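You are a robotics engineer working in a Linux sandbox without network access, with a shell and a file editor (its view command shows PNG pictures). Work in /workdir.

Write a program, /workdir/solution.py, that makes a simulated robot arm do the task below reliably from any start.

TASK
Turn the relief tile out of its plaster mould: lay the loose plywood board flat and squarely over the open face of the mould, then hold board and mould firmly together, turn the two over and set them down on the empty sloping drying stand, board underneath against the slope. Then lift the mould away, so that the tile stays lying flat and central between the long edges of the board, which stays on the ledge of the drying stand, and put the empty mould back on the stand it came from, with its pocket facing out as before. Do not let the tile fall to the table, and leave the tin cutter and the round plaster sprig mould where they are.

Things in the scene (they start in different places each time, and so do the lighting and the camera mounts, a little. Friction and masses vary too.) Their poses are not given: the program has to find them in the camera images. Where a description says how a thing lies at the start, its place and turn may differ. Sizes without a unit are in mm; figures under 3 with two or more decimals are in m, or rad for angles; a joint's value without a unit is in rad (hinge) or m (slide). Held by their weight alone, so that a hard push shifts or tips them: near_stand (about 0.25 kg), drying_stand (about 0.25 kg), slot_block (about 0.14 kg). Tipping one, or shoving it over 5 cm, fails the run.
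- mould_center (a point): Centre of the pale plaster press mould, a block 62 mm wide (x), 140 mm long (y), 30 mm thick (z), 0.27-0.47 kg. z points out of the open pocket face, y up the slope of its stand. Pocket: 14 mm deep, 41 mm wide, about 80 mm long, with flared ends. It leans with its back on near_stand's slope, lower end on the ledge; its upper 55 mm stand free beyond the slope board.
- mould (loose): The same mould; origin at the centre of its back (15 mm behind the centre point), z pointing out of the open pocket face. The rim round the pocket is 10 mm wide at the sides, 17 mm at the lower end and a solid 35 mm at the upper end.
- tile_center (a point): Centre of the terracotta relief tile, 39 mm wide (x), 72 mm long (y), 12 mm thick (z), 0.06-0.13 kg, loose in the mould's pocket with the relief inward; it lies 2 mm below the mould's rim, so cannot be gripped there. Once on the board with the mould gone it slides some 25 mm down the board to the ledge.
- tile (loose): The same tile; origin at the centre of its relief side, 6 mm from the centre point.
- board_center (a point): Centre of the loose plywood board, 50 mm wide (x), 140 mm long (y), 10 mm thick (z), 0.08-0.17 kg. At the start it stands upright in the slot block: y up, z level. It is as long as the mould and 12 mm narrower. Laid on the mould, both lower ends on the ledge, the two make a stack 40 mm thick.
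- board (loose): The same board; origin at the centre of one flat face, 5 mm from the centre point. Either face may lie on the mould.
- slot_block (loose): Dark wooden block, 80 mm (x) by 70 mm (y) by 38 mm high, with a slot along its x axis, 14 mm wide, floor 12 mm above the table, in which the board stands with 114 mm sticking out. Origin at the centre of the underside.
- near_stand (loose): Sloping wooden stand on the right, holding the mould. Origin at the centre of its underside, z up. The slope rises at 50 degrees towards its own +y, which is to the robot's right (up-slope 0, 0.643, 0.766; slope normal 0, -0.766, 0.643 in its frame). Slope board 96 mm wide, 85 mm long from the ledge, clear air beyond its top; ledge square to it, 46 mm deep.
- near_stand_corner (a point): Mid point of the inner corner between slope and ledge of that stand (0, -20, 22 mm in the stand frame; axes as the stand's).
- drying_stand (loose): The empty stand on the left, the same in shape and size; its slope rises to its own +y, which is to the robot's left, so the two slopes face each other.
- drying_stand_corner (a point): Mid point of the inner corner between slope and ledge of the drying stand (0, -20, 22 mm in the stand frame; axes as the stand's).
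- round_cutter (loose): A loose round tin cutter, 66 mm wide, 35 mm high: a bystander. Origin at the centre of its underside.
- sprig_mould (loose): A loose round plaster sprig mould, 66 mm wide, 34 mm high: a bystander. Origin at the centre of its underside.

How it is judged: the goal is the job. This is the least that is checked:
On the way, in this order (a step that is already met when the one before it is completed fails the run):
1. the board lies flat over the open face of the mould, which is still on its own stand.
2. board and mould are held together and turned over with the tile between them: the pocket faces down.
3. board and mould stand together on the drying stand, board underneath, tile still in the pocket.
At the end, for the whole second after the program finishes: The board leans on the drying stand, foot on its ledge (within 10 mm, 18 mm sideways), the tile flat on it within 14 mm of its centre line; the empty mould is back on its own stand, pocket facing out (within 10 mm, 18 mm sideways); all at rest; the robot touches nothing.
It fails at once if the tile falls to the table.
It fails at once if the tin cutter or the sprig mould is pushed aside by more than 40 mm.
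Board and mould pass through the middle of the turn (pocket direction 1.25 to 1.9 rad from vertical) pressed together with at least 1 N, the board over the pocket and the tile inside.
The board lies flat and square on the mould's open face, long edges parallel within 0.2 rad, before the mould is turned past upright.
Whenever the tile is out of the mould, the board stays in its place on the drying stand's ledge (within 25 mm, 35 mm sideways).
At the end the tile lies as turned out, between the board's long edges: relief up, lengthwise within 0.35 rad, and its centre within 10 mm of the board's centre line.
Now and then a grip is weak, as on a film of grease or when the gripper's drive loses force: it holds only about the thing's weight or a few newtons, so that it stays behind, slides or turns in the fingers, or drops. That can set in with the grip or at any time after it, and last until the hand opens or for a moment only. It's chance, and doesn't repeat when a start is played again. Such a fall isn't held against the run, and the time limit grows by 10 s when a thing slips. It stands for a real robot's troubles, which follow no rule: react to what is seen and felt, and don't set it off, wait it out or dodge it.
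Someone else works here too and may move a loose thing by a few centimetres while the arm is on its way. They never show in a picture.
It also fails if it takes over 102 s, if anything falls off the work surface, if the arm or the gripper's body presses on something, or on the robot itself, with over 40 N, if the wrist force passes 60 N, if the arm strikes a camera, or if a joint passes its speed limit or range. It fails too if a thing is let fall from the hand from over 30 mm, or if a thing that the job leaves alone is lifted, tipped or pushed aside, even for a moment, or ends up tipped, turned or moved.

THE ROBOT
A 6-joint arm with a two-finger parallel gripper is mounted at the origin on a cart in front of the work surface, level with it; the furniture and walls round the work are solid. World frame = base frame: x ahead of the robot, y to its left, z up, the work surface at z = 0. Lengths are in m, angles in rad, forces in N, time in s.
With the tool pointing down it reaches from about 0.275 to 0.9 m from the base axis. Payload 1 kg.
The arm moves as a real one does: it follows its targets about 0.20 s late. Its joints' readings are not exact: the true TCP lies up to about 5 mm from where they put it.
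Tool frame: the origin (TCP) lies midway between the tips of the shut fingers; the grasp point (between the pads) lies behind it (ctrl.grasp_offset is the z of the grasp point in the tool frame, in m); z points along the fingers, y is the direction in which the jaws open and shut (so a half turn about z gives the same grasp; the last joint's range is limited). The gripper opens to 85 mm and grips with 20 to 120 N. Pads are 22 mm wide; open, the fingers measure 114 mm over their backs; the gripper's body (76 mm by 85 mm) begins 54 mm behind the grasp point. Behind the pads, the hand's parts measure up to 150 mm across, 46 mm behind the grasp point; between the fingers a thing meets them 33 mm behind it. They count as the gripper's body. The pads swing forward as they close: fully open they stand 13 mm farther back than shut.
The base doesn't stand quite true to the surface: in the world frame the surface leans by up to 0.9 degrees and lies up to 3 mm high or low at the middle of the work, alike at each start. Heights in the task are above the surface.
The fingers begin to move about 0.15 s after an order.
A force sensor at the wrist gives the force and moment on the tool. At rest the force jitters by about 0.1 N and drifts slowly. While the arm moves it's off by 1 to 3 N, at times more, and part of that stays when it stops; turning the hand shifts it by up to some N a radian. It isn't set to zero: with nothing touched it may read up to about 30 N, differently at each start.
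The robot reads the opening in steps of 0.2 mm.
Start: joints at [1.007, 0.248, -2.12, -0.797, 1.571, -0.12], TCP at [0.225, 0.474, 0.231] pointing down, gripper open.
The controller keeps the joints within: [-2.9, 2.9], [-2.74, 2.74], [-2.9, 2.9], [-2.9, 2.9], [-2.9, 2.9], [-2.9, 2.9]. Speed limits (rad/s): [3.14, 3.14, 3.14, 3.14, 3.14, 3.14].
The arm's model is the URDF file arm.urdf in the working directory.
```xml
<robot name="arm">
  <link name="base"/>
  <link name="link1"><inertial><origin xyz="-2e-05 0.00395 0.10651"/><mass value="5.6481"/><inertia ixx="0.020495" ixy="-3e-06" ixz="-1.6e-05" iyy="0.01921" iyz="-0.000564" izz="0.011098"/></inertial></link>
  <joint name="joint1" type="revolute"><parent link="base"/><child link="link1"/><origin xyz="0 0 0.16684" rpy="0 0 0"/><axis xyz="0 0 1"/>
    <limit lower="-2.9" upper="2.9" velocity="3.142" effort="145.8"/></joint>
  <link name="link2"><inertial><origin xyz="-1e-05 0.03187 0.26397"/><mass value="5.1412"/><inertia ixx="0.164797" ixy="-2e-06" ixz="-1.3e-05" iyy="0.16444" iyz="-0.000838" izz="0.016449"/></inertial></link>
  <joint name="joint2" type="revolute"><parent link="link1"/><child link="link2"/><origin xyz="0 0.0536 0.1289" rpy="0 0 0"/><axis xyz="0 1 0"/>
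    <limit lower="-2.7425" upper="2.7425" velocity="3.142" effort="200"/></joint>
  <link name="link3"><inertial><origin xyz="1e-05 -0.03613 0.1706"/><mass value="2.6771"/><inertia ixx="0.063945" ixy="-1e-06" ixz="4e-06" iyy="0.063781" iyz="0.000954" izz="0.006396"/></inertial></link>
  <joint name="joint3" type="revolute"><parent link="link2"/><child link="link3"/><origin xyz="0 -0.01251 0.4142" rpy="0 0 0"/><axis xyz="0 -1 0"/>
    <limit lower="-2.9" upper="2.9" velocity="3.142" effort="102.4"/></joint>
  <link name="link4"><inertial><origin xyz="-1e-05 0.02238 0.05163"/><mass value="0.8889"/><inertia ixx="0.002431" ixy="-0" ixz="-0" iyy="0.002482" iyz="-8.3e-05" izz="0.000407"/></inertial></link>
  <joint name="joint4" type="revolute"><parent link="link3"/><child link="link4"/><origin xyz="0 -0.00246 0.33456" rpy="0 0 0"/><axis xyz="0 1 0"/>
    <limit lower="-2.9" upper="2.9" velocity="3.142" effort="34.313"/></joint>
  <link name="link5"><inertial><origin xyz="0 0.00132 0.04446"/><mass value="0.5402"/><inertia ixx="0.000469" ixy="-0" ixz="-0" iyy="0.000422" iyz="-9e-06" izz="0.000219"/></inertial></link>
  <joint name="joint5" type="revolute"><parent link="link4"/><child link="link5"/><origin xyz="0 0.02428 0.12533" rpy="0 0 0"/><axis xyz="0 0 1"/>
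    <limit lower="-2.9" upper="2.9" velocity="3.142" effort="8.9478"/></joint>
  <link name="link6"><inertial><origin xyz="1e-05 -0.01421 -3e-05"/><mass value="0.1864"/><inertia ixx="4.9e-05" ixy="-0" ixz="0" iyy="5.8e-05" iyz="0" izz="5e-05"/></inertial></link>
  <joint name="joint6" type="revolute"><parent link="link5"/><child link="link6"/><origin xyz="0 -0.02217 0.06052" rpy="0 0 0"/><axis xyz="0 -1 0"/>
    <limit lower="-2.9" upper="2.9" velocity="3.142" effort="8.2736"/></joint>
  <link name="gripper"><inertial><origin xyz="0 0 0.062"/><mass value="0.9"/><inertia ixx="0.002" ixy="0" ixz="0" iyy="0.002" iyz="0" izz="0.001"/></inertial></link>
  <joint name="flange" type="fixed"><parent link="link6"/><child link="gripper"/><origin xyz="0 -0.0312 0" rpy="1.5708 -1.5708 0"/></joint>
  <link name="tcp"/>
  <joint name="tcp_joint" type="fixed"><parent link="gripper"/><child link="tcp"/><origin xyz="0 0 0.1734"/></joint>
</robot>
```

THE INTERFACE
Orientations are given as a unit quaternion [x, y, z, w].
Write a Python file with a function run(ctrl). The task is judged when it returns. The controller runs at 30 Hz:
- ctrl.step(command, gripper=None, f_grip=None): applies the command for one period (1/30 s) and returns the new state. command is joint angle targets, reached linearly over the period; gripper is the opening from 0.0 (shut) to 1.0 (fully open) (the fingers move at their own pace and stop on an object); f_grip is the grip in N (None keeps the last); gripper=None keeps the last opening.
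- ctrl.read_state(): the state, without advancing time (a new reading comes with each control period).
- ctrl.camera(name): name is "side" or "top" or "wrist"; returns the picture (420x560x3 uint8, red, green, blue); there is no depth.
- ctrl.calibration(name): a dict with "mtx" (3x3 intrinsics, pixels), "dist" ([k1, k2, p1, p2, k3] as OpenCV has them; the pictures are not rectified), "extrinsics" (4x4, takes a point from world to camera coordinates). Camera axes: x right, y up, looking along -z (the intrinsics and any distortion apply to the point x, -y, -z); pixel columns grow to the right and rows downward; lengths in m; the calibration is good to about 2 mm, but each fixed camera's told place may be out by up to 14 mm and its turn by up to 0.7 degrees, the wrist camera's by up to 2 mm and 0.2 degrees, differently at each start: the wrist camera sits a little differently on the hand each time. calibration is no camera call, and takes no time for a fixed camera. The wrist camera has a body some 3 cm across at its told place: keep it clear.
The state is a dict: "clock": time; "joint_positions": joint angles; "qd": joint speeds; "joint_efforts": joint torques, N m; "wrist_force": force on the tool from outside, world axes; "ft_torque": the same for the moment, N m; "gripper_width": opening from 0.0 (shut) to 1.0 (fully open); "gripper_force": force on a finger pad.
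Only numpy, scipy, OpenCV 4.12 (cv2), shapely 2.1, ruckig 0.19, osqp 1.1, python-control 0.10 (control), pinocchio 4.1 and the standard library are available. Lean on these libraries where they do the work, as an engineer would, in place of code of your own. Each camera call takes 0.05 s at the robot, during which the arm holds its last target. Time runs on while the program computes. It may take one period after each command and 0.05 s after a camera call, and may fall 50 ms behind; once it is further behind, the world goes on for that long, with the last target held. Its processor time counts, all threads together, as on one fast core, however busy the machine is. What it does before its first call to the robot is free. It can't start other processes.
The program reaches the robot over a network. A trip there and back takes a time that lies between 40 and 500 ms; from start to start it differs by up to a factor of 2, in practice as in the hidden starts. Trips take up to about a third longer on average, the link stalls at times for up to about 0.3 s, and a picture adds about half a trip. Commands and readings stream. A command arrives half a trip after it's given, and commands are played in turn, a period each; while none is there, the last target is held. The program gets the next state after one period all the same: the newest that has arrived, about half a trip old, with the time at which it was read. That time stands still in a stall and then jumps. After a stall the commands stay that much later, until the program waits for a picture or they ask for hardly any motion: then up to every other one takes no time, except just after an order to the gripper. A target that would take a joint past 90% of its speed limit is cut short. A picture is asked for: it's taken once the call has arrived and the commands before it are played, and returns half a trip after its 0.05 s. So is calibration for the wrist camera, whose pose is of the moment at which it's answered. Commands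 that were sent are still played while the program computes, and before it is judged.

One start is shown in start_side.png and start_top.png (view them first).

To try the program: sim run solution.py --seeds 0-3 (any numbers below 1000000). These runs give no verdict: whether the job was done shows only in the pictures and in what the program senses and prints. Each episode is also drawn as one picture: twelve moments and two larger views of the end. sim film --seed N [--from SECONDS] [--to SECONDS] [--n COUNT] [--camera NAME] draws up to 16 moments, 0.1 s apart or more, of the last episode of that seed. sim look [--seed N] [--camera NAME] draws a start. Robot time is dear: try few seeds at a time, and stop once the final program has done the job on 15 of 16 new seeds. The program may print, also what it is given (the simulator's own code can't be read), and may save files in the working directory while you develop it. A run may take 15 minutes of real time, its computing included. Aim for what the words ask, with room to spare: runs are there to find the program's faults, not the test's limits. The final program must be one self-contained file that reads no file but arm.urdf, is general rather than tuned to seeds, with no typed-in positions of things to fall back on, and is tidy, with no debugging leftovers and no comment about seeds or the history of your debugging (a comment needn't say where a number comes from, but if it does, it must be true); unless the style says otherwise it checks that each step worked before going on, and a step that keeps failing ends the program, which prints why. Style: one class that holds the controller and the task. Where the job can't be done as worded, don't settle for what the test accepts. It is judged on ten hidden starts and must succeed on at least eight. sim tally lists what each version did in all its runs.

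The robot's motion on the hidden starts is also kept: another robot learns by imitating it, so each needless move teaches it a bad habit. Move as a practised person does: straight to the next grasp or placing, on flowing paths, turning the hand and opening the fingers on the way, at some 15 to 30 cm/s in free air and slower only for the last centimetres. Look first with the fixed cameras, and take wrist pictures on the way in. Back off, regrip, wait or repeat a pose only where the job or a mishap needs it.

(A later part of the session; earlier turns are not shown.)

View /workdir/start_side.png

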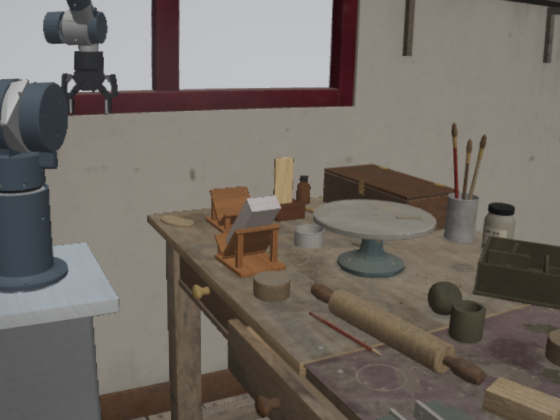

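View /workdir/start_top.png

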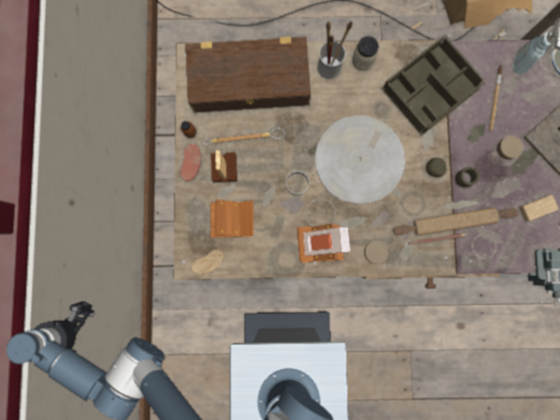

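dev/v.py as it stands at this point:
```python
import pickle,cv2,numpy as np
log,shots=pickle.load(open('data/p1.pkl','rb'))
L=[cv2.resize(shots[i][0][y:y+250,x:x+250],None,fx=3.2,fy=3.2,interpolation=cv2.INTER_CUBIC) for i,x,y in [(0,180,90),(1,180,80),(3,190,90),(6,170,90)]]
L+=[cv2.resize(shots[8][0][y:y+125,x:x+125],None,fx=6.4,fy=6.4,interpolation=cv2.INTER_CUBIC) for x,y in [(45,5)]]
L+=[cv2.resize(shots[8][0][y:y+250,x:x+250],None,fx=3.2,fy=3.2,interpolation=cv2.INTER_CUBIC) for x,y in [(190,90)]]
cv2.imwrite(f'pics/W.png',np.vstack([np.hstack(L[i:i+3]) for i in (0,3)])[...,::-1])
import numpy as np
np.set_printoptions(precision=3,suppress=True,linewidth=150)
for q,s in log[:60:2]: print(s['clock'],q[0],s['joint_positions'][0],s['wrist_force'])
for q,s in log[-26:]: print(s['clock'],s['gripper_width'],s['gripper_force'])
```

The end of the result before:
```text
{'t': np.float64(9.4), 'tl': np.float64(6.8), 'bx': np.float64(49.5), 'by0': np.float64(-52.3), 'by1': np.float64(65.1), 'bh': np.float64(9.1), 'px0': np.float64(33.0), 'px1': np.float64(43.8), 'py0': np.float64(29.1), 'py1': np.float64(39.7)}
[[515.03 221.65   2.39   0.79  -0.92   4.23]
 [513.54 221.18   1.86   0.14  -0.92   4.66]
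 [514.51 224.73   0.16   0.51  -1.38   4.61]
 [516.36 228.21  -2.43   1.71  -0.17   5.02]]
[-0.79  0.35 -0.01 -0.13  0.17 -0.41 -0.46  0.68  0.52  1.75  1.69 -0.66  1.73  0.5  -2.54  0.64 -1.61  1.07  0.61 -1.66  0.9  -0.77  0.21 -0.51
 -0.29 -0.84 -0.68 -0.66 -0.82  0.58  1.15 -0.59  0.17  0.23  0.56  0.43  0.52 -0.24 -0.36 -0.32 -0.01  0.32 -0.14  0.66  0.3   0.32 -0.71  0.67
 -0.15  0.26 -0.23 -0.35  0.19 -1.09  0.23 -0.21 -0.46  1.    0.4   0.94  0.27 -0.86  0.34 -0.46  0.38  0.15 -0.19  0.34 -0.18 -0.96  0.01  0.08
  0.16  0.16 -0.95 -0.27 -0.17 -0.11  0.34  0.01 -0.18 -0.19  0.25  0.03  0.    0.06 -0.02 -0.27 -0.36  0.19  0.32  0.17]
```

```bash
cd /workdir; cat > dev/v.py <<'E'
import pickle,cv2,numpy as np
log,shots=pickle.load(open('data/p1.pkl','rb'))
def f(im):
    L=np.log(cv2.GaussianBlur(im.astype(np.float32),(0,0),.8)+4)
    rb=L[...,0]-L[...,2];rg=L[...,0]-L[...,1]
    print(np.median(rb),np.median(rg),np.median(L[...,1]))
    g=lambda a,s:cv2.applyColorMap(np.clip(a/s*255,0,255).astype(np.uint8),cv2.COLORMAP_TURBO)
    return np.vstack([im[...,::-1],g(rb+.1,1.6),g(rg+.1,1)])
A=[f(shots[i][0]) for i in (5,8)]
for i in (1,2):
    d=pickle.load(open(f'data/fix_{i}.pkl','rb'));A.append(f(cv2.resize(d['top'][110:290,170:410],(560,420))))
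cv2.imwrite('pics/W.png',np.hstack(A))
F=np.diag([1,-1,-1,1.])
d=pickle.load(open(f'data/fix_0.pkl','rb'))
cal=d['side_cal'];E=F@cal['extrinsics']
im=cv2.resize(d['side'],None,fx=2,fy=2)
for z in (0,.08,.09,.1):
  r=.122 if z else .06
  P=np.array([[.65+r*np.cos(a),-.208+r*np.sin(a),z] for a in np.linspace(0,6.28,60)])@E[:3,:3].T+E[:3,3]
  for p in cv2.projectPoints(P,np.zeros(3),np.zeros(3),cal['mtx'],cal['dist'])[0][:,0]: cv2.circle(im,(int(p[0]*2),int(p[1]*2)),1,(255,0,0))
cv2.imwrite('pics/S.png',im[...,::-1])
E
python dev/v.py
```

View /workdir/pics/W.png

View /workdir/pics/S.png

```text
0.32067442 0.11550498 4.820162
0.26213264 0.09249663 4.6975613
0.3402958 0.10236502 4.9788027
0.27591133 0.10145974 5.0684743
```

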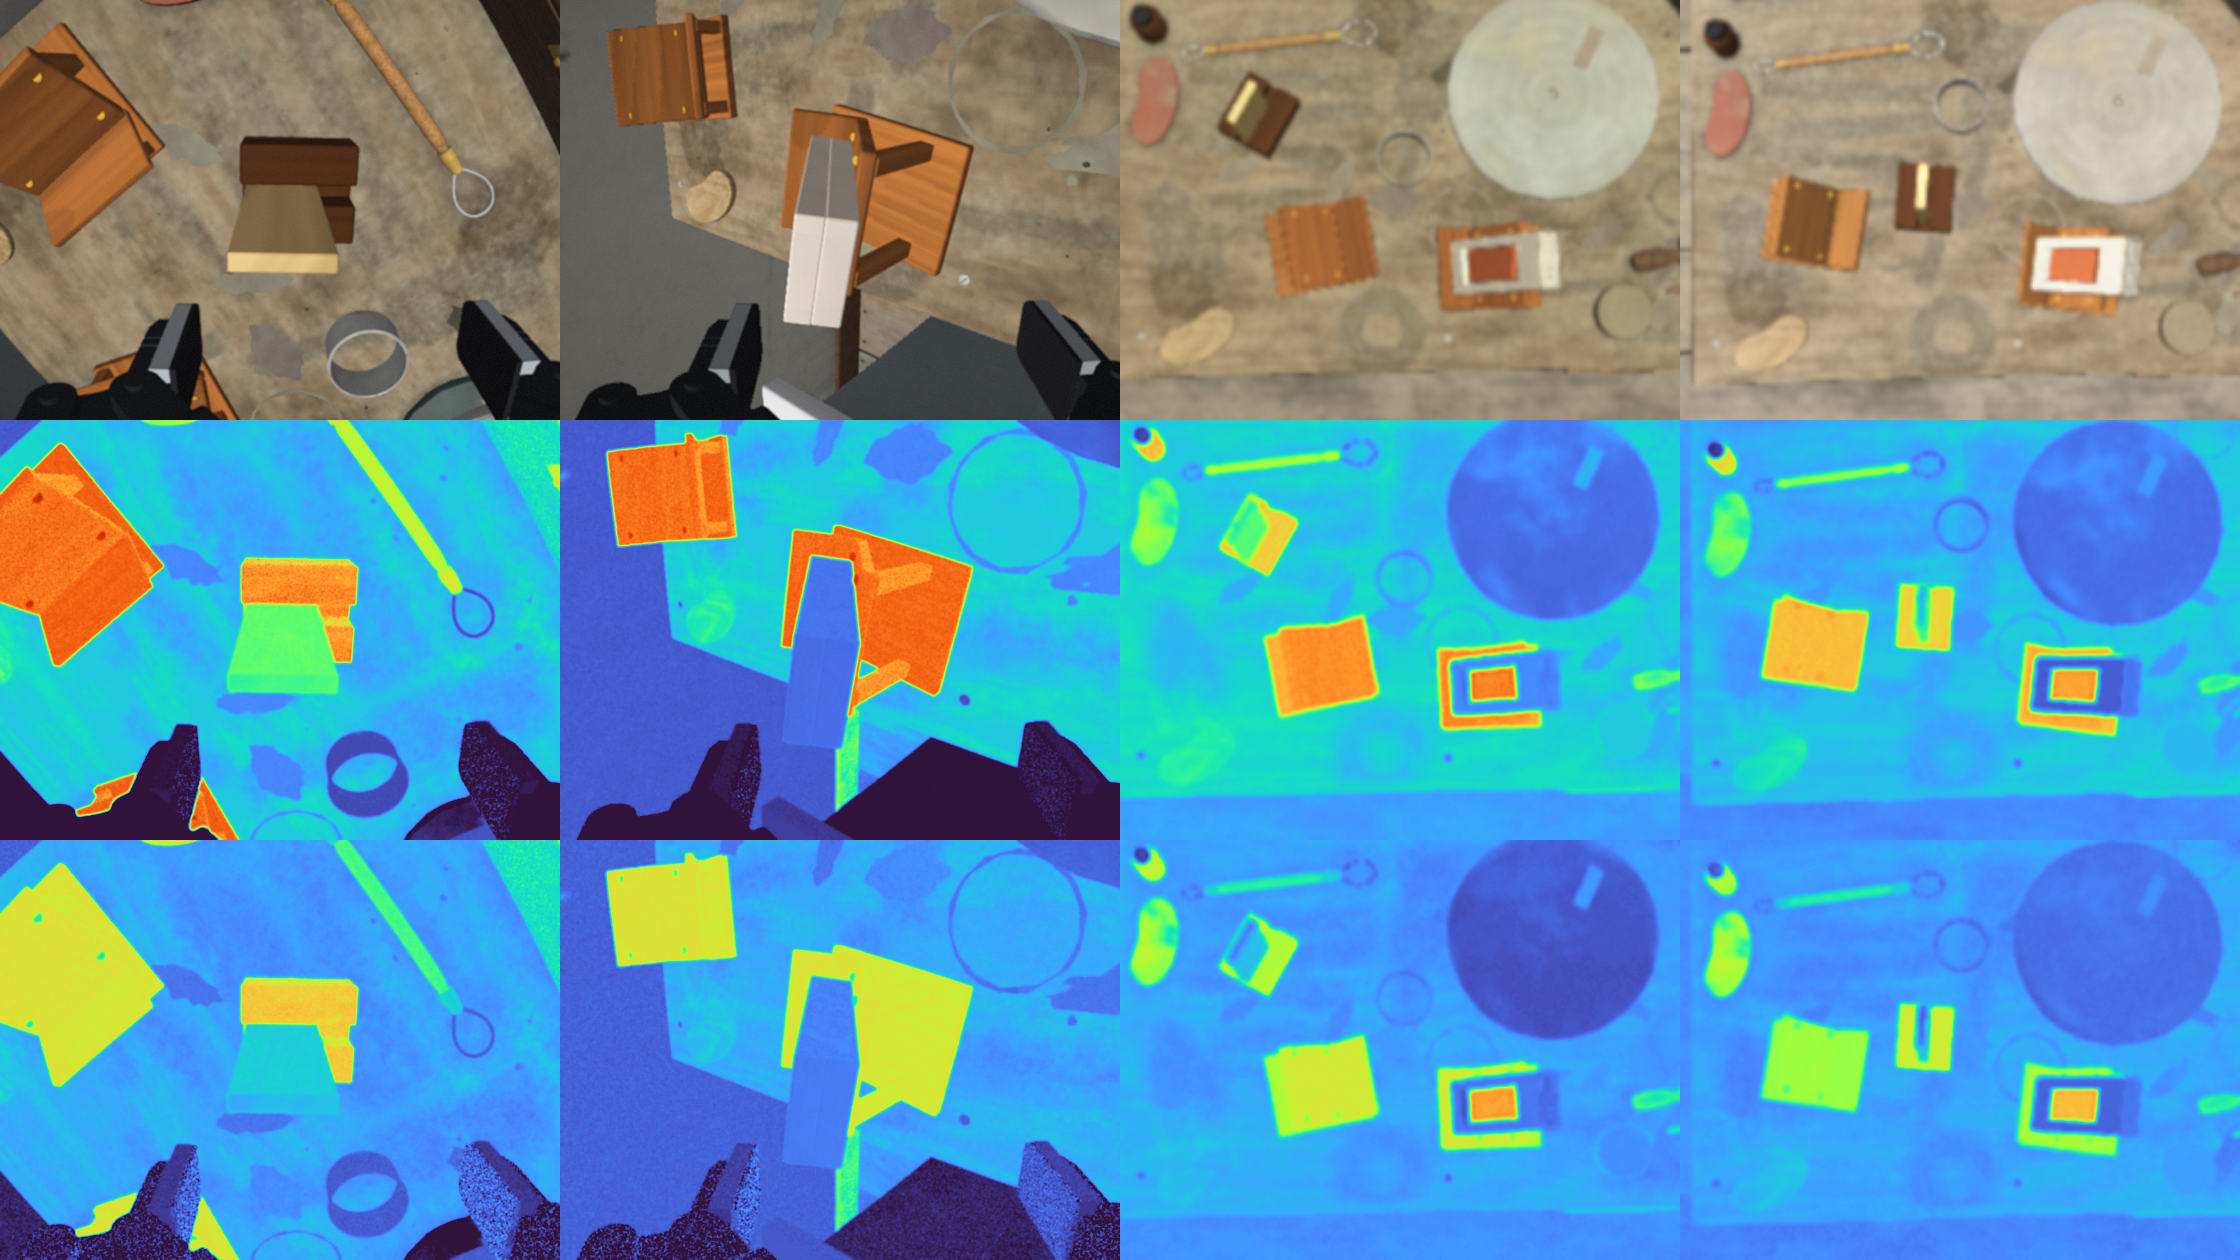

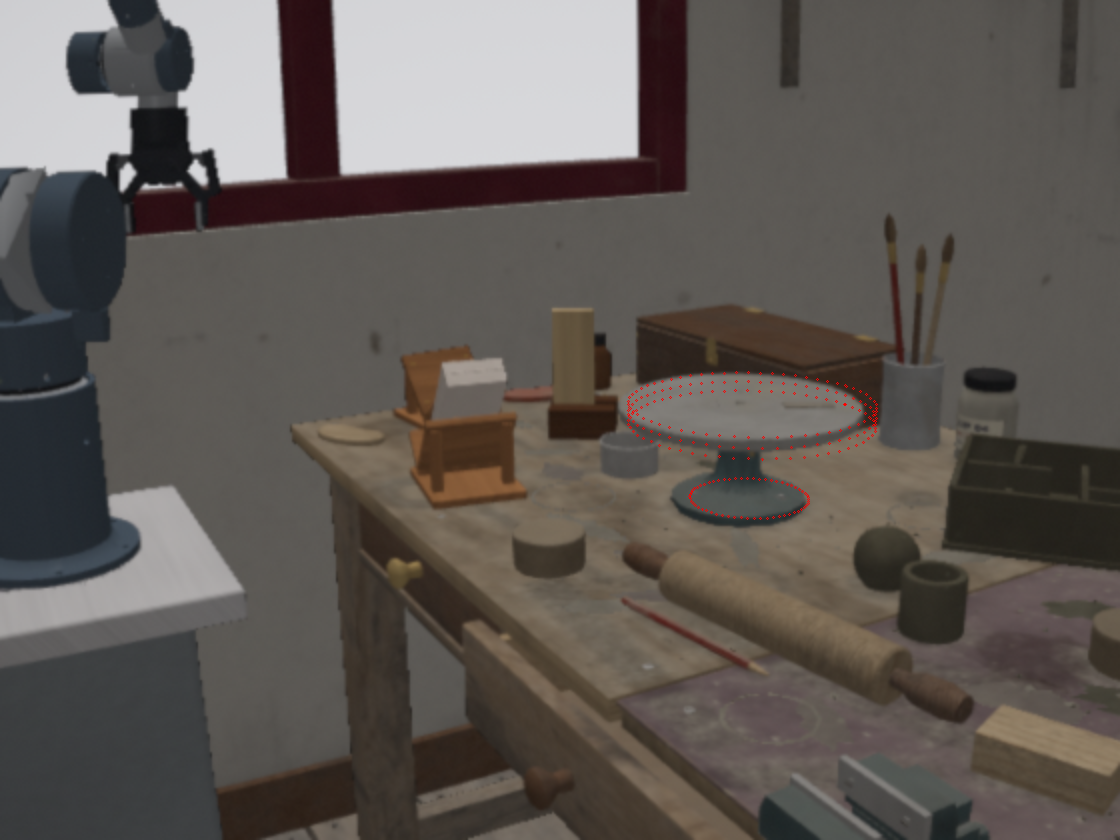

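```bash
cd /workdir; cat > dev/vision.py <<'E'
from collections import namedtuple
from itertools import product

import cv2
import numpy as np
import pinocchio as pin
from scipy.interpolate import BSpline
from scipy.ndimage import uniform_filter1d
from scipy.spatial.transform import Rotation

cv2.setNumThreads(1)


# ---------------------------------------------------------------- poses

def shift(x=0.0, y=0.0, z=0.0):
    pose = np.eye(4)
    pose[:3, 3] = x, y, z
    return pose


def turn(x=0.0, y=0.0, z=0.0):
    """Pose turned by a rotation vector."""
    pose = np.eye(4)
    pose[:3, :3] = pin.exp3(np.array([x, y, z], float))
    return pose


def between(a, b):
    """Pose b in the frame of pose a."""
    return np.linalg.solve(a, b)


def place(pose, points):
    return points @ pose[:3, :3].T + pose[:3, 3]


def angle(pose):
    return np.linalg.norm(pin.log3(pose[:3, :3]))


# ---------------------------------------------------------------- shapes

WOOD, PLY, PLASTER = range(3)
Shape = namedtuple('Shape', 'frames halves materials points tangents')


def box(xs, ys, zs, material, frame=np.eye(4)):
    """Box from its extents in mm."""
    spans = np.array([xs, ys, zs]) / 1000
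    return frame @ shift(*spans.mean(1)), np.diff(spans).ravel() / 2, material


def make_shape(boxes, patches=()):
    """Union of boxes with points along its edges. Patches add colour only."""
    points, tangents = [], []
    for frame, half, _ in boxes:
        for axis, a, b in product(range(3), (-1, 1), (-1, 1)):
            count = max(2, int(half[axis] / 0.002))
            local = np.tile(np.roll([0, a, b], axis) * (half - 0.0002), (count, 1))
            local[:, axis] = np.linspace(-1, 1, count) * (half[axis] - 0.002)
            points.append(place(frame, local))
            tangents.append(np.tile(frame[:3, axis], (count, 1)))
    frames, halves, materials = map(np.array, zip(*boxes, *patches))
    return Shape(frames, halves, materials, np.vstack(points), np.vstack(tangents))


LENGTH, MOULD_WIDTH, MOULD_THICK, BOARD_WIDTH, BOARD_THICK = 0.140, 0.062, 0.030, 0.050, 0.010
# Inner corner of a stand: y up the slope, z out of it.
CORNER = shift(0, -0.020, 0.022) @ turn(x=np.radians(50))
FLIP = turn(y=np.pi)

def stand_shape(t=9.4,tl=7,bx=49.5,by0=-52.3,by1=65,bh=9,p0=33,p1=44,q0=29,q1=40,ph=75,w=48,L=85,D=46):
  return make_shape([
    box((-w, w), (-tl, L), (-t, 0), WOOD, CORNER),
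    box((-w, w), (-tl, 0), (-t, D), WOOD, CORNER),
    box((-bx, bx), (by0, by1), (0, bh), WOOD),
    box((p0, p1), (q0, q1), (4, ph), WOOD),
    box((-p1, -p0), (q0, q1), (4, ph), WOOD)])
STAND = stand_shape()
BLOCK = make_shape([
    box((-40, 40), (-35, -7), (0, 38), WOOD),
    box((-40, 40), (7, 35), (0, 38), WOOD)],
    [box((-39, 39), (-8, 8), (0, 12), WOOD)])
BOARD = make_shape([box((-25, 25), (-70, 70), (-5, 5), PLY)])
MOULD = make_shape([box((-31, 31), (-70, 70), (-15, 15), PLASTER)])
FULL_MOULD = make_shape([box((-31, 31), (-70, 70), (-15, 15), PLASTER)],
                        [box((-19, 19), (-48, 24), (14, 15.1), WOOD)])
TILE = make_shape([box((-19.5, 19.5), (-36, 36), (-6, 6), WOOD)])
IN_SLOT = shift(z=0.012 + LENGTH / 2) @ turn(x=np.pi / 2)


def seat(height):
    """Centre of a slab with its foot on the ledge, in the stand's frame."""
    return CORNER @ shift(0, LENGTH / 2, height)


# ---------------------------------------------------------------- vision

View = namedtuple('View', 'image colours blind matrix camera')
# A thing to be found. slack: how far (m, rad) its pose may be off along and about its own
# axes, relative to the part numbered `base`, or to the world if that is None.
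Part = namedtuple('Part', 'shape pose slack base', defaults=(None,))


def make_view(picture, calibration, camera):
    """Rectify a picture and rate each pixel from -1 to 1 for each material."""
    matrix, dist = calibration['mtx'], calibration['dist']
    image = cv2.undistort(picture, matrix, dist).astype(np.float32)
    smooth = cv2.GaussianBlur(image, (0, 0), 0.7)
    warmth = np.log((smooth[..., 0] + 4) / (smooth[..., 2] + 4))
    sample = warmth[::4, ::4]
    warmth -= np.median(sample[(sample > 0.15) & (sample < 0.5)])
    colours = np.clip([(warmth - 0.52) / 0.1,
                       np.minimum(warmth - 0.15, 0.52 - warmth) / 0.07,
                       (-0.1 - warmth) / 0.07], -1, 1)
    hand = ((warmth < -0.3) & (smooth[..., 0] < 45)).astype(np.uint8)
    blind = cv2.dilate(cv2.morphologyEx(hand, cv2.MORPH_OPEN, np.ones((5, 5))), np.ones((9, 9))) > 0
    return View(smooth, colours, blind, matrix, camera)


def camera_pose(calibration):
    """Camera to world, with OpenCV's axes."""
    return np.linalg.inv(calibration['extrinsics']) @ turn(x=np.pi)


def project(view, points):
    local = (points - view.camera[:3, 3]) @ view.camera[:3, :3]
    return (local @ view.matrix.T)[..., :2] / np.maximum(local[..., 2:], 0.01)


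def rays(view, pixels):
    return np.c_[pixels, np.ones(len(pixels))] @ (view.camera[:3, :3] @ np.linalg.inv(view.matrix)).T


def entry(view, directions, parts, shrink=0.0):
    """Where each ray from the camera enters each box, in ray lengths; inf if it misses."""
    frames = np.concatenate([part.pose @ part.shape.frames for part in parts])
    halves = np.concatenate([part.shape.halves for part in parts])[..., None] - shrink
    back = frames[:, :3, :3].transpose(0, 2, 1)
    origin = back @ (view.camera[:3, 3] - frames[:, :3, 3])[..., None]
    scale = 1 / (back @ directions.T + 1e-12)
    middle, reach = -origin * scale, halves * np.abs(scale)
    near, far = (middle - reach).max(1), (middle + reach).min(1)
    return np.where((near < far) & (far > 0), near, np.inf)


def render(view, parts, corner, size, step):
    """Material seen at every step-th pixel of a window; -1 where there is none."""
    columns, rows = np.meshgrid(*(corner[i] + step * np.arange(size[i]) for i in (0, 1)))
    depths = entry(view, rays(view, np.c_[columns.ravel(), rows.ravel()]), parts)
    materials = np.concatenate([part.shape.materials for part in parts])
    return np.where(np.isfinite(depths.min(0)), materials[depths.argmin(0)], -1).reshape(rows.shape)


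def moved(parts, motion):
    return [part._replace(pose=motion @ part.pose) for part in parts]


def search(view, parts, reach, yaws, covers=()):
    """Slide and turn a group of parts over the table to where its colours match best.

    Returns the moved parts and the match, from -1 to 1."""
    centre = np.mean([place(part.pose, part.shape.points).mean(0) for part in parts], axis=0)
    scale = view.matrix[0, 0] / np.linalg.norm(centre - view.camera[:3, 3])
    step = max(1, int(round(0.002 * scale)))
    colours = view.colours[:, ::step, ::step] * ~view.blind[::step, ::step]
    if covers:
        colours = colours * (render(view, covers, (0, 0), colours.shape[:0:-1], step) < 0)
    pad, slide = 200, int(reach * scale / step) + 1
    colours = np.pad(colours, ((0, 0), (pad, pad), (pad, pad)))
    best = (parts, -1.0)
    for yaw in yaws:
        turned = moved(parts, shift(*centre) @ turn(z=yaw) @ shift(*-centre))
        outline = project(view, np.vstack([place(p.pose, p.shape.points) for p in turned])) / step
        low = np.maximum(outline.min(0).astype(int) - 5, slide - pad)
        high = np.minimum(outline.max(0).astype(int) + 7, np.array(colours.shape[:0:-1]) - pad - slide)
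        if (high - low).min() < 1:
            continue
        seen = render(view, turned, low * step, high - low, step)
        window = colours[:, low[1] + pad - slide:high[1] + pad + slide, low[0] + pad - slide:high[0] + pad + slide]
        match, total = 0.0, 0.0
        for material in np.unique(seen[seen >= 0]):
            inside = (seen == material).astype(np.float32)
            ring = cv2.dilate(inside, np.ones((9, 9))) - inside
            template = inside - ring * (0.3 if material == PLASTER else 1.0)
            match = match + cv2.matchTemplate(window[material], template, cv2.TM_CCORR)
            total += np.abs(template).sum()
        if total and match.max() / total > best[1]:
            offset = np.array(cv2.minMaxLoc(match)[3]) - slide
            ray = rays(view, project(view, centre[None]) + offset * step)[0]
            spot = view.camera[:3, 3] + ray * (centre[2] - view.camera[2, 3]) / ray[2]
            best = (moved(turned, shift(*(spot - centre))), match.max() / total)
    return best


def find_edges(view, parts, span):
    """Match the parts' visible edge points with picture edges up to span pixels away.

    Returns each point's part, place, edge normal, offset in pixels and weight (0: no edge)."""
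    owner = np.concatenate([np.full(len(p.shape.points), i) for i, p in enumerate(parts)])
    points = np.vstack([place(p.pose, p.shape.points) for p in parts])
    tangents = np.vstack([p.shape.tangents @ p.pose[:3, :3].T for p in parts])
    pixels = project(view, points)
    along = project(view, points + 0.001 * tangents) - pixels
    keep = ((pixels > 4) & (pixels < np.array(view.blind.shape[::-1]) - 5)).all(1)
    keep[keep] = ~view.blind[tuple(pixels[keep, ::-1].round().astype(int).T)]
    keep[keep] = entry(view, points[keep] - view.camera[:3, 3], parts, 0.0003).min(0) > 1
    owner, points, pixels, along = owner[keep], points[keep], pixels[keep], along[keep]
    if not keep.any():
        return owner, points, pixels, np.zeros(0), np.zeros(0)
    along /= np.linalg.norm(along, axis=1, keepdims=True) + 1e-12
    normals = along[:, ::-1] * [1, -1]
    offsets = np.arange(-span - 1.5, span + 1.6, 0.5)
    line = pixels[:, None] + offsets[:, None] * normals[:, None]
    profile = sum(cv2.remap(view.image, (line + side * along[:, None]).astype(np.float32), None,
                            cv2.INTER_LINEAR, borderMode=cv2.BORDER_REPLICATE) for side in (-1.5, 0, 1.5)) / 3
    change = profile[:, 4:] - profile[:, :-4]
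    tint = change - profile[:, 2:-2] * (change.sum(2) / (profile[:, 2:-2].sum(2) + 1))[..., None]
    strength = np.sqrt((change ** 2).sum(2) + 16 * (tint ** 2).sum(2))
    before, here, after = strength[:, :-2], strength[:, 1:-1], strength[:, 2:]
    contrast = here / (np.linalg.norm(profile[:, 3:-3], axis=2) + 40)
    rating = np.minimum(contrast, 0.25) * ((here >= before) & (here > after) & (contrast > 0.04))
    pick = np.arange(len(owner)), (rating * np.exp(-(offsets[3:-3] / span) ** 2)).argmax(1)
    fine = 0.25 * (before - after)[pick] / np.minimum((before - 2 * here + after)[pick], -1e-6)
    return owner, points, normals, offsets[3:-3][pick[1]] + fine.clip(-0.5, 0.5), rating[pick] / 0.25


def fit(view, parts, spans=(12, 8, 5, 4, 3, 3)):
    """Fit the parts to the picture's edges.

    Returns the fitted parts and, for each, the share of its visible edge points that match."""
    parts = list(parts)
    carried = [[i] for i in range(len(parts))]
    for i in reversed(range(len(parts))):
        if parts[i].base is not None:
            carried[parts[i].base] += carried[i]
    stiffness = 1 / np.concatenate([part.slack for part in parts]) ** 2
    total = np.zeros(len(stiffness))
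    for span in spans:
        owner, points, normals, offsets, weights = find_edges(view, parts, span)
        pixels = project(view, points)
        gradient = np.stack([((project(view, points + 1e-5 * axis) - pixels) * normals).sum(1)
                             for axis in np.eye(3)], axis=1) / 1e-5
        jacobian = np.hstack([
            np.isin(owner, group)[:, None] * np.hstack([
                gradient @ part.pose[:3, :3], np.cross(points - part.pose[:3, 3], gradient) @ part.pose[:3, :3]])
            for part, group in zip(parts, carried)])
        step = np.zeros_like(total)
        for width in span * np.array([0.7, 0.4, 0.25, 0.25]):
            robust = 0.3 * weights / (1 + ((offsets - jacobian @ step) / width) ** 2) ** 2 / max(1, width) ** 2
            step = np.linalg.solve((jacobian.T * robust) @ jacobian + np.diag(stiffness),
                                   jacobian.T @ (robust * offsets) - stiffness * total)
        total += step
        for i in reversed(range(len(parts))):
            twist, pose = step[6 * i:6 * i + 6], parts[i].pose
            motion = pose @ shift(*twist[:3]) @ turn(*twist[3:]) @ np.linalg.inv(pose)
            for j in carried[i]:
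                parts[j] = parts[j]._replace(pose=motion @ parts[j].pose)
    good = (weights > 0) & (np.abs(offsets - jacobian @ step) < 1.5)
    return parts, [good[owner == i].sum() / max(20, (owner == i).sum()) for i in range(len(parts))]
E
cat > dev/draw.py <<'E'
import cv2,numpy as np
def overlay(V,view,parts,sc=2):
    im=cv2.resize(np.clip(view.image,0,255).astype(np.uint8),None,fx=sc,fy=sc,interpolation=cv2.INTER_CUBIC)[...,::-1].copy()
    o,P,N,off,w=V.find_edges(view,parts,3)
    for p,f,k in zip(V.project(view,P),off,w):
        cv2.circle(im,tuple(int(x) for x in ((p+.5)*sc-.5)*8),int(8*1.3),(0,255,0) if k>0 and abs(f)<1.5 else (255,0,255),-1,cv2.LINE_AA,3)
    return im
def grid(L,n):
    L=L+[L[0]*0]*(-len(L)%n);return np.vstack([np.hstack(L[i:i+n]) for i in range(0,len(L),n)])
E
cat > dev/t1.py <<'E'
import pickle,time,vision as V
from vision import *
from draw import *
np.set_printoptions(precision=1,suppress=True,linewidth=150)
log,shots=pickle.load(open('data/p1.pkl','rb'))
FREE=np.array([.03,.03,.004,.015,.015,.3]);SEAT=np.array([.01,.0005,.0005,.003,.003,.03]);SL=np.array([.01,.0005,.002,.03,.01,.03])
def grp(k):
    if k=='d': return [Part(STAND,shift(.54,.20),FREE)]
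    if k=='n':
        T=shift(.41,.01)@turn(z=np.pi);return [Part(STAND,T,FREE),Part(FULL_MOULD,T@seat(.015),SEAT,0)]
    T=shift(.62,.12)@turn(z=-.5);return [Part(BLOCK,T,FREE),Part(BOARD,T@IN_SLOT,SL,0)]
L=[];R=[]
for (im,cal,s,q),k in zip(shots,'ddddbbnnn'):
    t=time.time();v=make_view(im,cal,camera_pose(cal));t1=time.time()
    p,m=search(v,grp(k),.06,np.linspace(-.3,.3,5));p,m=search(v,p,.02,[-.1,0,.1]);p,m=search(v,p,.01,[-.04,0,.04]);t2=time.time()
    c=p[0].pose
    p,g=fit(v,p);t3=time.time()
    print(k,round(m,2),np.round(g,2)*100,c[:2,3]*1000,p[0].pose[:3,3]*1000,Rotation.from_matrix(p[0].pose[:3,:3]).as_euler('xyz',True),np.array([t1-t,t2-t1,t3-t2])*1000, between(p[0].pose@(seat(.015) if k=='n' else IN_SLOT),p[-1].pose)[:3,3]*1000 if k!='d' else '')
    L.append(overlay(V,v,p)[100:740,200:900]);R.append((k,v,p))
cv2.imwrite('pics/W.png',grid(L,3))
pickle.dump(R,open('data/R.pkl','wb'))
E
OMP_NUM_THREADS=1 python dev/t1.py
```

View /workdir/pics/W.png

```text
d 0.95 [79.] [514.8 222.3] [514.6 222.    1.5] [ 0.6 -0.7  4.2] [54.8 67.7 28.6] 
d 0.96 [82.] [513.2 219.8] [513.6 222.5   2.3] [ 0.5 -0.6  4.6] [40.2 31.1 29.3] 
d 0.92 [84.] [517.8 219.5] [517.2 222.7   3. ] [ 0.5 -0.8  4.3] [31.1 34.6 26.6] 
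d 0.95 [82.] [515.  223.6] [514.7 224.7   1. ] [ 0.1 -1.1  4.5] [35.8 35.2 25. ] 
b 0.77 [60. 96.] [626.7 100.7] [627.8 100.6   0.3] [  0.3  -0.1 -34.5] [30.9 36.7 26.6] [-3.7  0.   0.8]
b 0.71 [58. 99.] [626.4 101.1] [624.7 103.1   2. ] [ -0.   -0.1 -34.4] [31.9 26.6 20.1] [2.8 0.1 0.5]
n 0.83 [97. 92.] [432.4 -11.4] [432.4  -9.4   1.9] [ -0.4  -0.  169.2] [27.3 49.5 22.5] [0.6 0.1 0.3]
n 0.88 [77. 98.] [432.3 -11. ] [432.6 -10.1   1. ] [ -0.4   0.2 169.2] [27.8 42.9 27.1] [-0.3  0.1  0.1]
n 0.9 [ 81. 100.] [428.5  -9.3] [429.2  -9.8   0.1] [ -0.4   0.  169.2] [26.8 48.7 35. ] [-0.   0.2  0.2]
```

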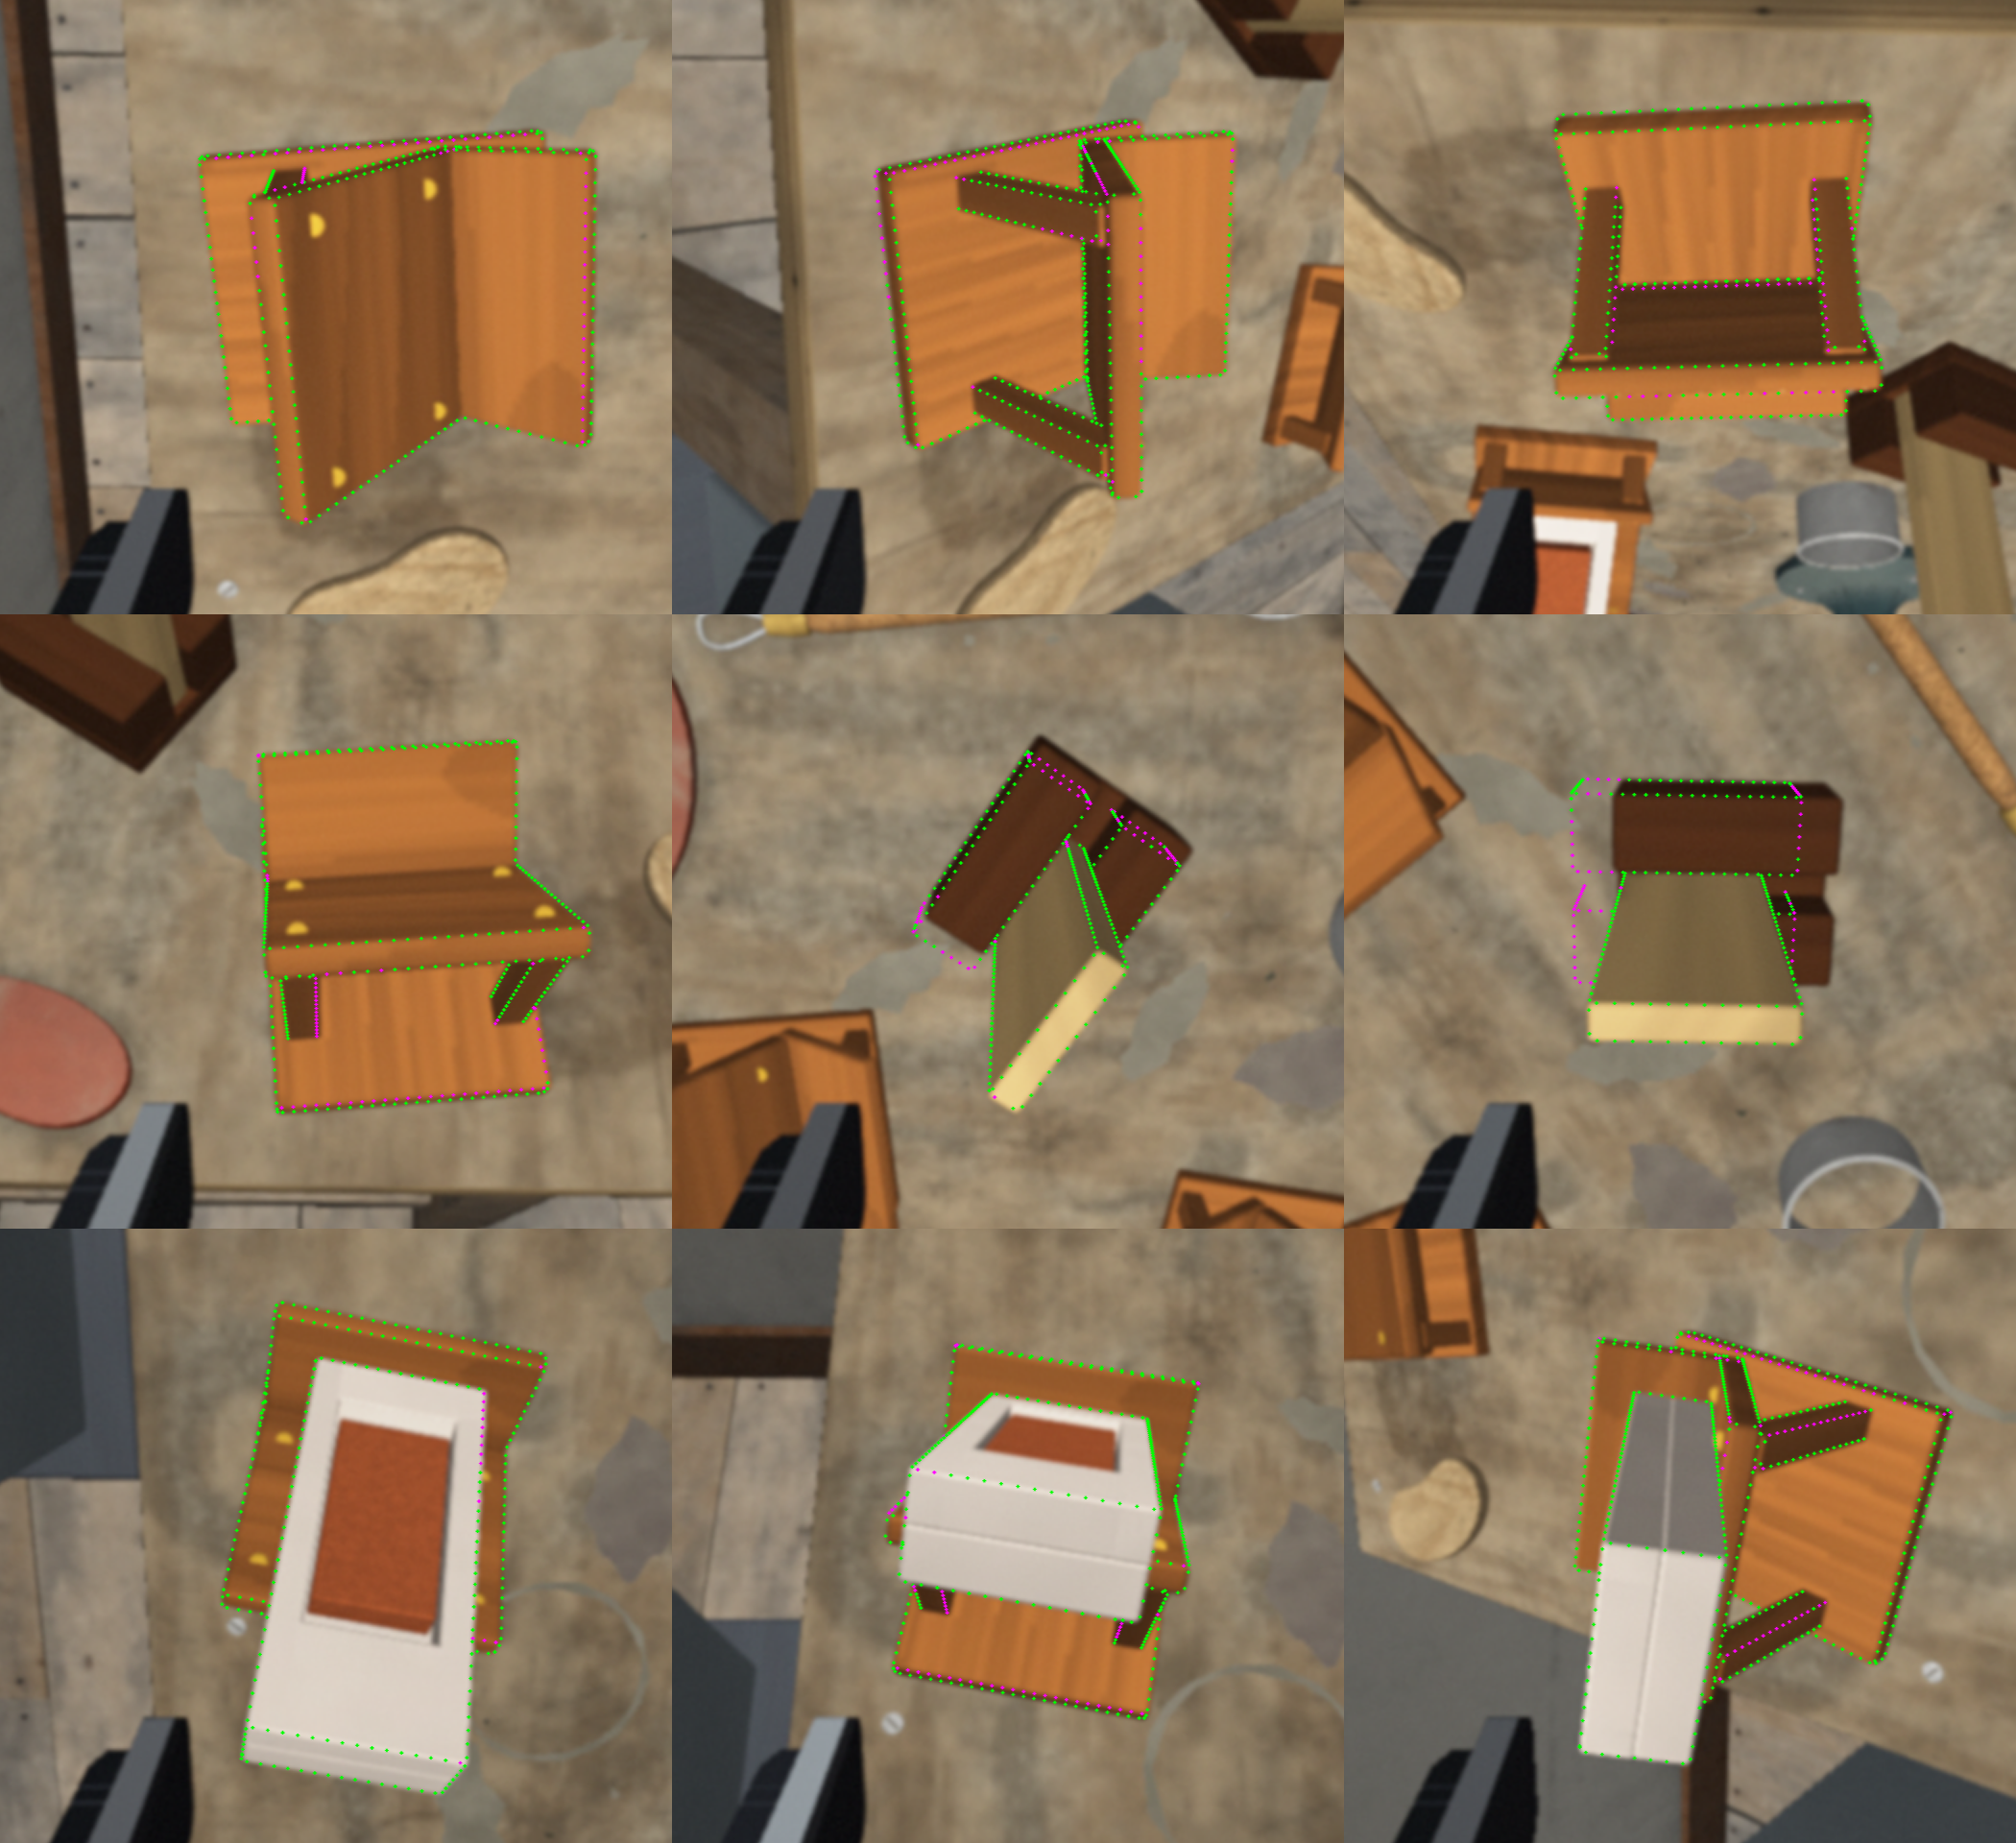

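```bash
cd /workdir; cat > dev/geo2.py <<'E'
import pickle,time,vision as V
from vision import *
from scipy.optimize import least_squares
np.set_printoptions(precision=2,suppress=True,linewidth=150)
R=[r for r in pickle.load(open('data/R.pkl','rb')) if r[0]!='b']
g=dict(t=9.4,tl=7.01,bx=49.5,by0=-52.3,by1=65,bh=9,p0=33,p1=44,q0=29,q1=40,ph=75,w=48.1,L=85,D=46)
for it in range(4):
    S=stand_shape(**g);data=[]
    for i,(k,v,p) in enumerate(R):
        p[0]=p[0]._replace(shape=S);p,_=fit(v,p,(4,3));R[i]=(k,v,p)
        o,P,N,off,w=find_edges(v,p,3);ok=w>0.2
        loc=[place(np.linalg.inv(p[0].pose),P[ok])][0]
        idx=np.linalg.norm(loc[:,None]-S.points[None],axis=2).argmin(1)
        data.append((v,p[0].pose,loc,idx,o[ok]==0,N[ok],project(v,P[ok])+off[ok,None]*N[ok],w[ok]))
    Dv=[]
    for n in g:
        S2=stand_shape(**{**g,n:g[n]+1e-4});Dv.append((S2.points-S.points)*1e4)
    Dv=np.array(Dv);ng=len(g)
    def res(x):
        dp=np.tensordot(x[:ng],Dv,1);r=[x[:ng]*.3]
        for i,(v,T,loc,idx,m,N,tg,w) in enumerate(data):
            k=x[ng+6*i:][:6]/1000
            r.append(((project(v,place(T@shift(*k[:3])@turn(*k[3:]),loc+dp[idx]*m[:,None]))-tg)*N).sum(1)*w**.5)
        return np.concatenate(r)
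    r=least_squares(res,np.zeros(ng+6*len(R)),loss='cauchy',f_scale=.6)
    g={n:round(float(g[n]+d),2)+.003 for n,d in zip(g,r.x)};print(g,r.cost,np.median(np.abs(r.fun)))
for k,v,p in R: print(k,p[0].pose[:3,3]*1000,Rotation.from_matrix(p[0].pose[:3,:3]).as_euler('xyz',True))
E
OMP_NUM_THREADS=1 python dev/geo2.py
```

```text
{'t': 9.743, 'tl': 7.053, 'bx': 49.903, 'by0': -53.567, 'by1': 64.223, 'bh': 7.613, 'p0': 32.093, 'p1': 44.093, 'q0': 28.223, 'q1': 39.193, 'ph': 74.183, 'w': 47.493, 'L': 84.203, 'D': 45.873} 247.37042964327483 0.2920896405134986
Traceback (most recent call last):
  File "/workdir/dev/geo2.py", line 17, in <module>
    S2=stand_shape(**{**g,n:g[n]+1e-4});Dv.append((S2.points-S.points)*1e4)
                                                   ~~~~~~~~~^~~~~~~~~
ValueError: operands could not be broadcast together with shapes (736,3) (728,3)
```

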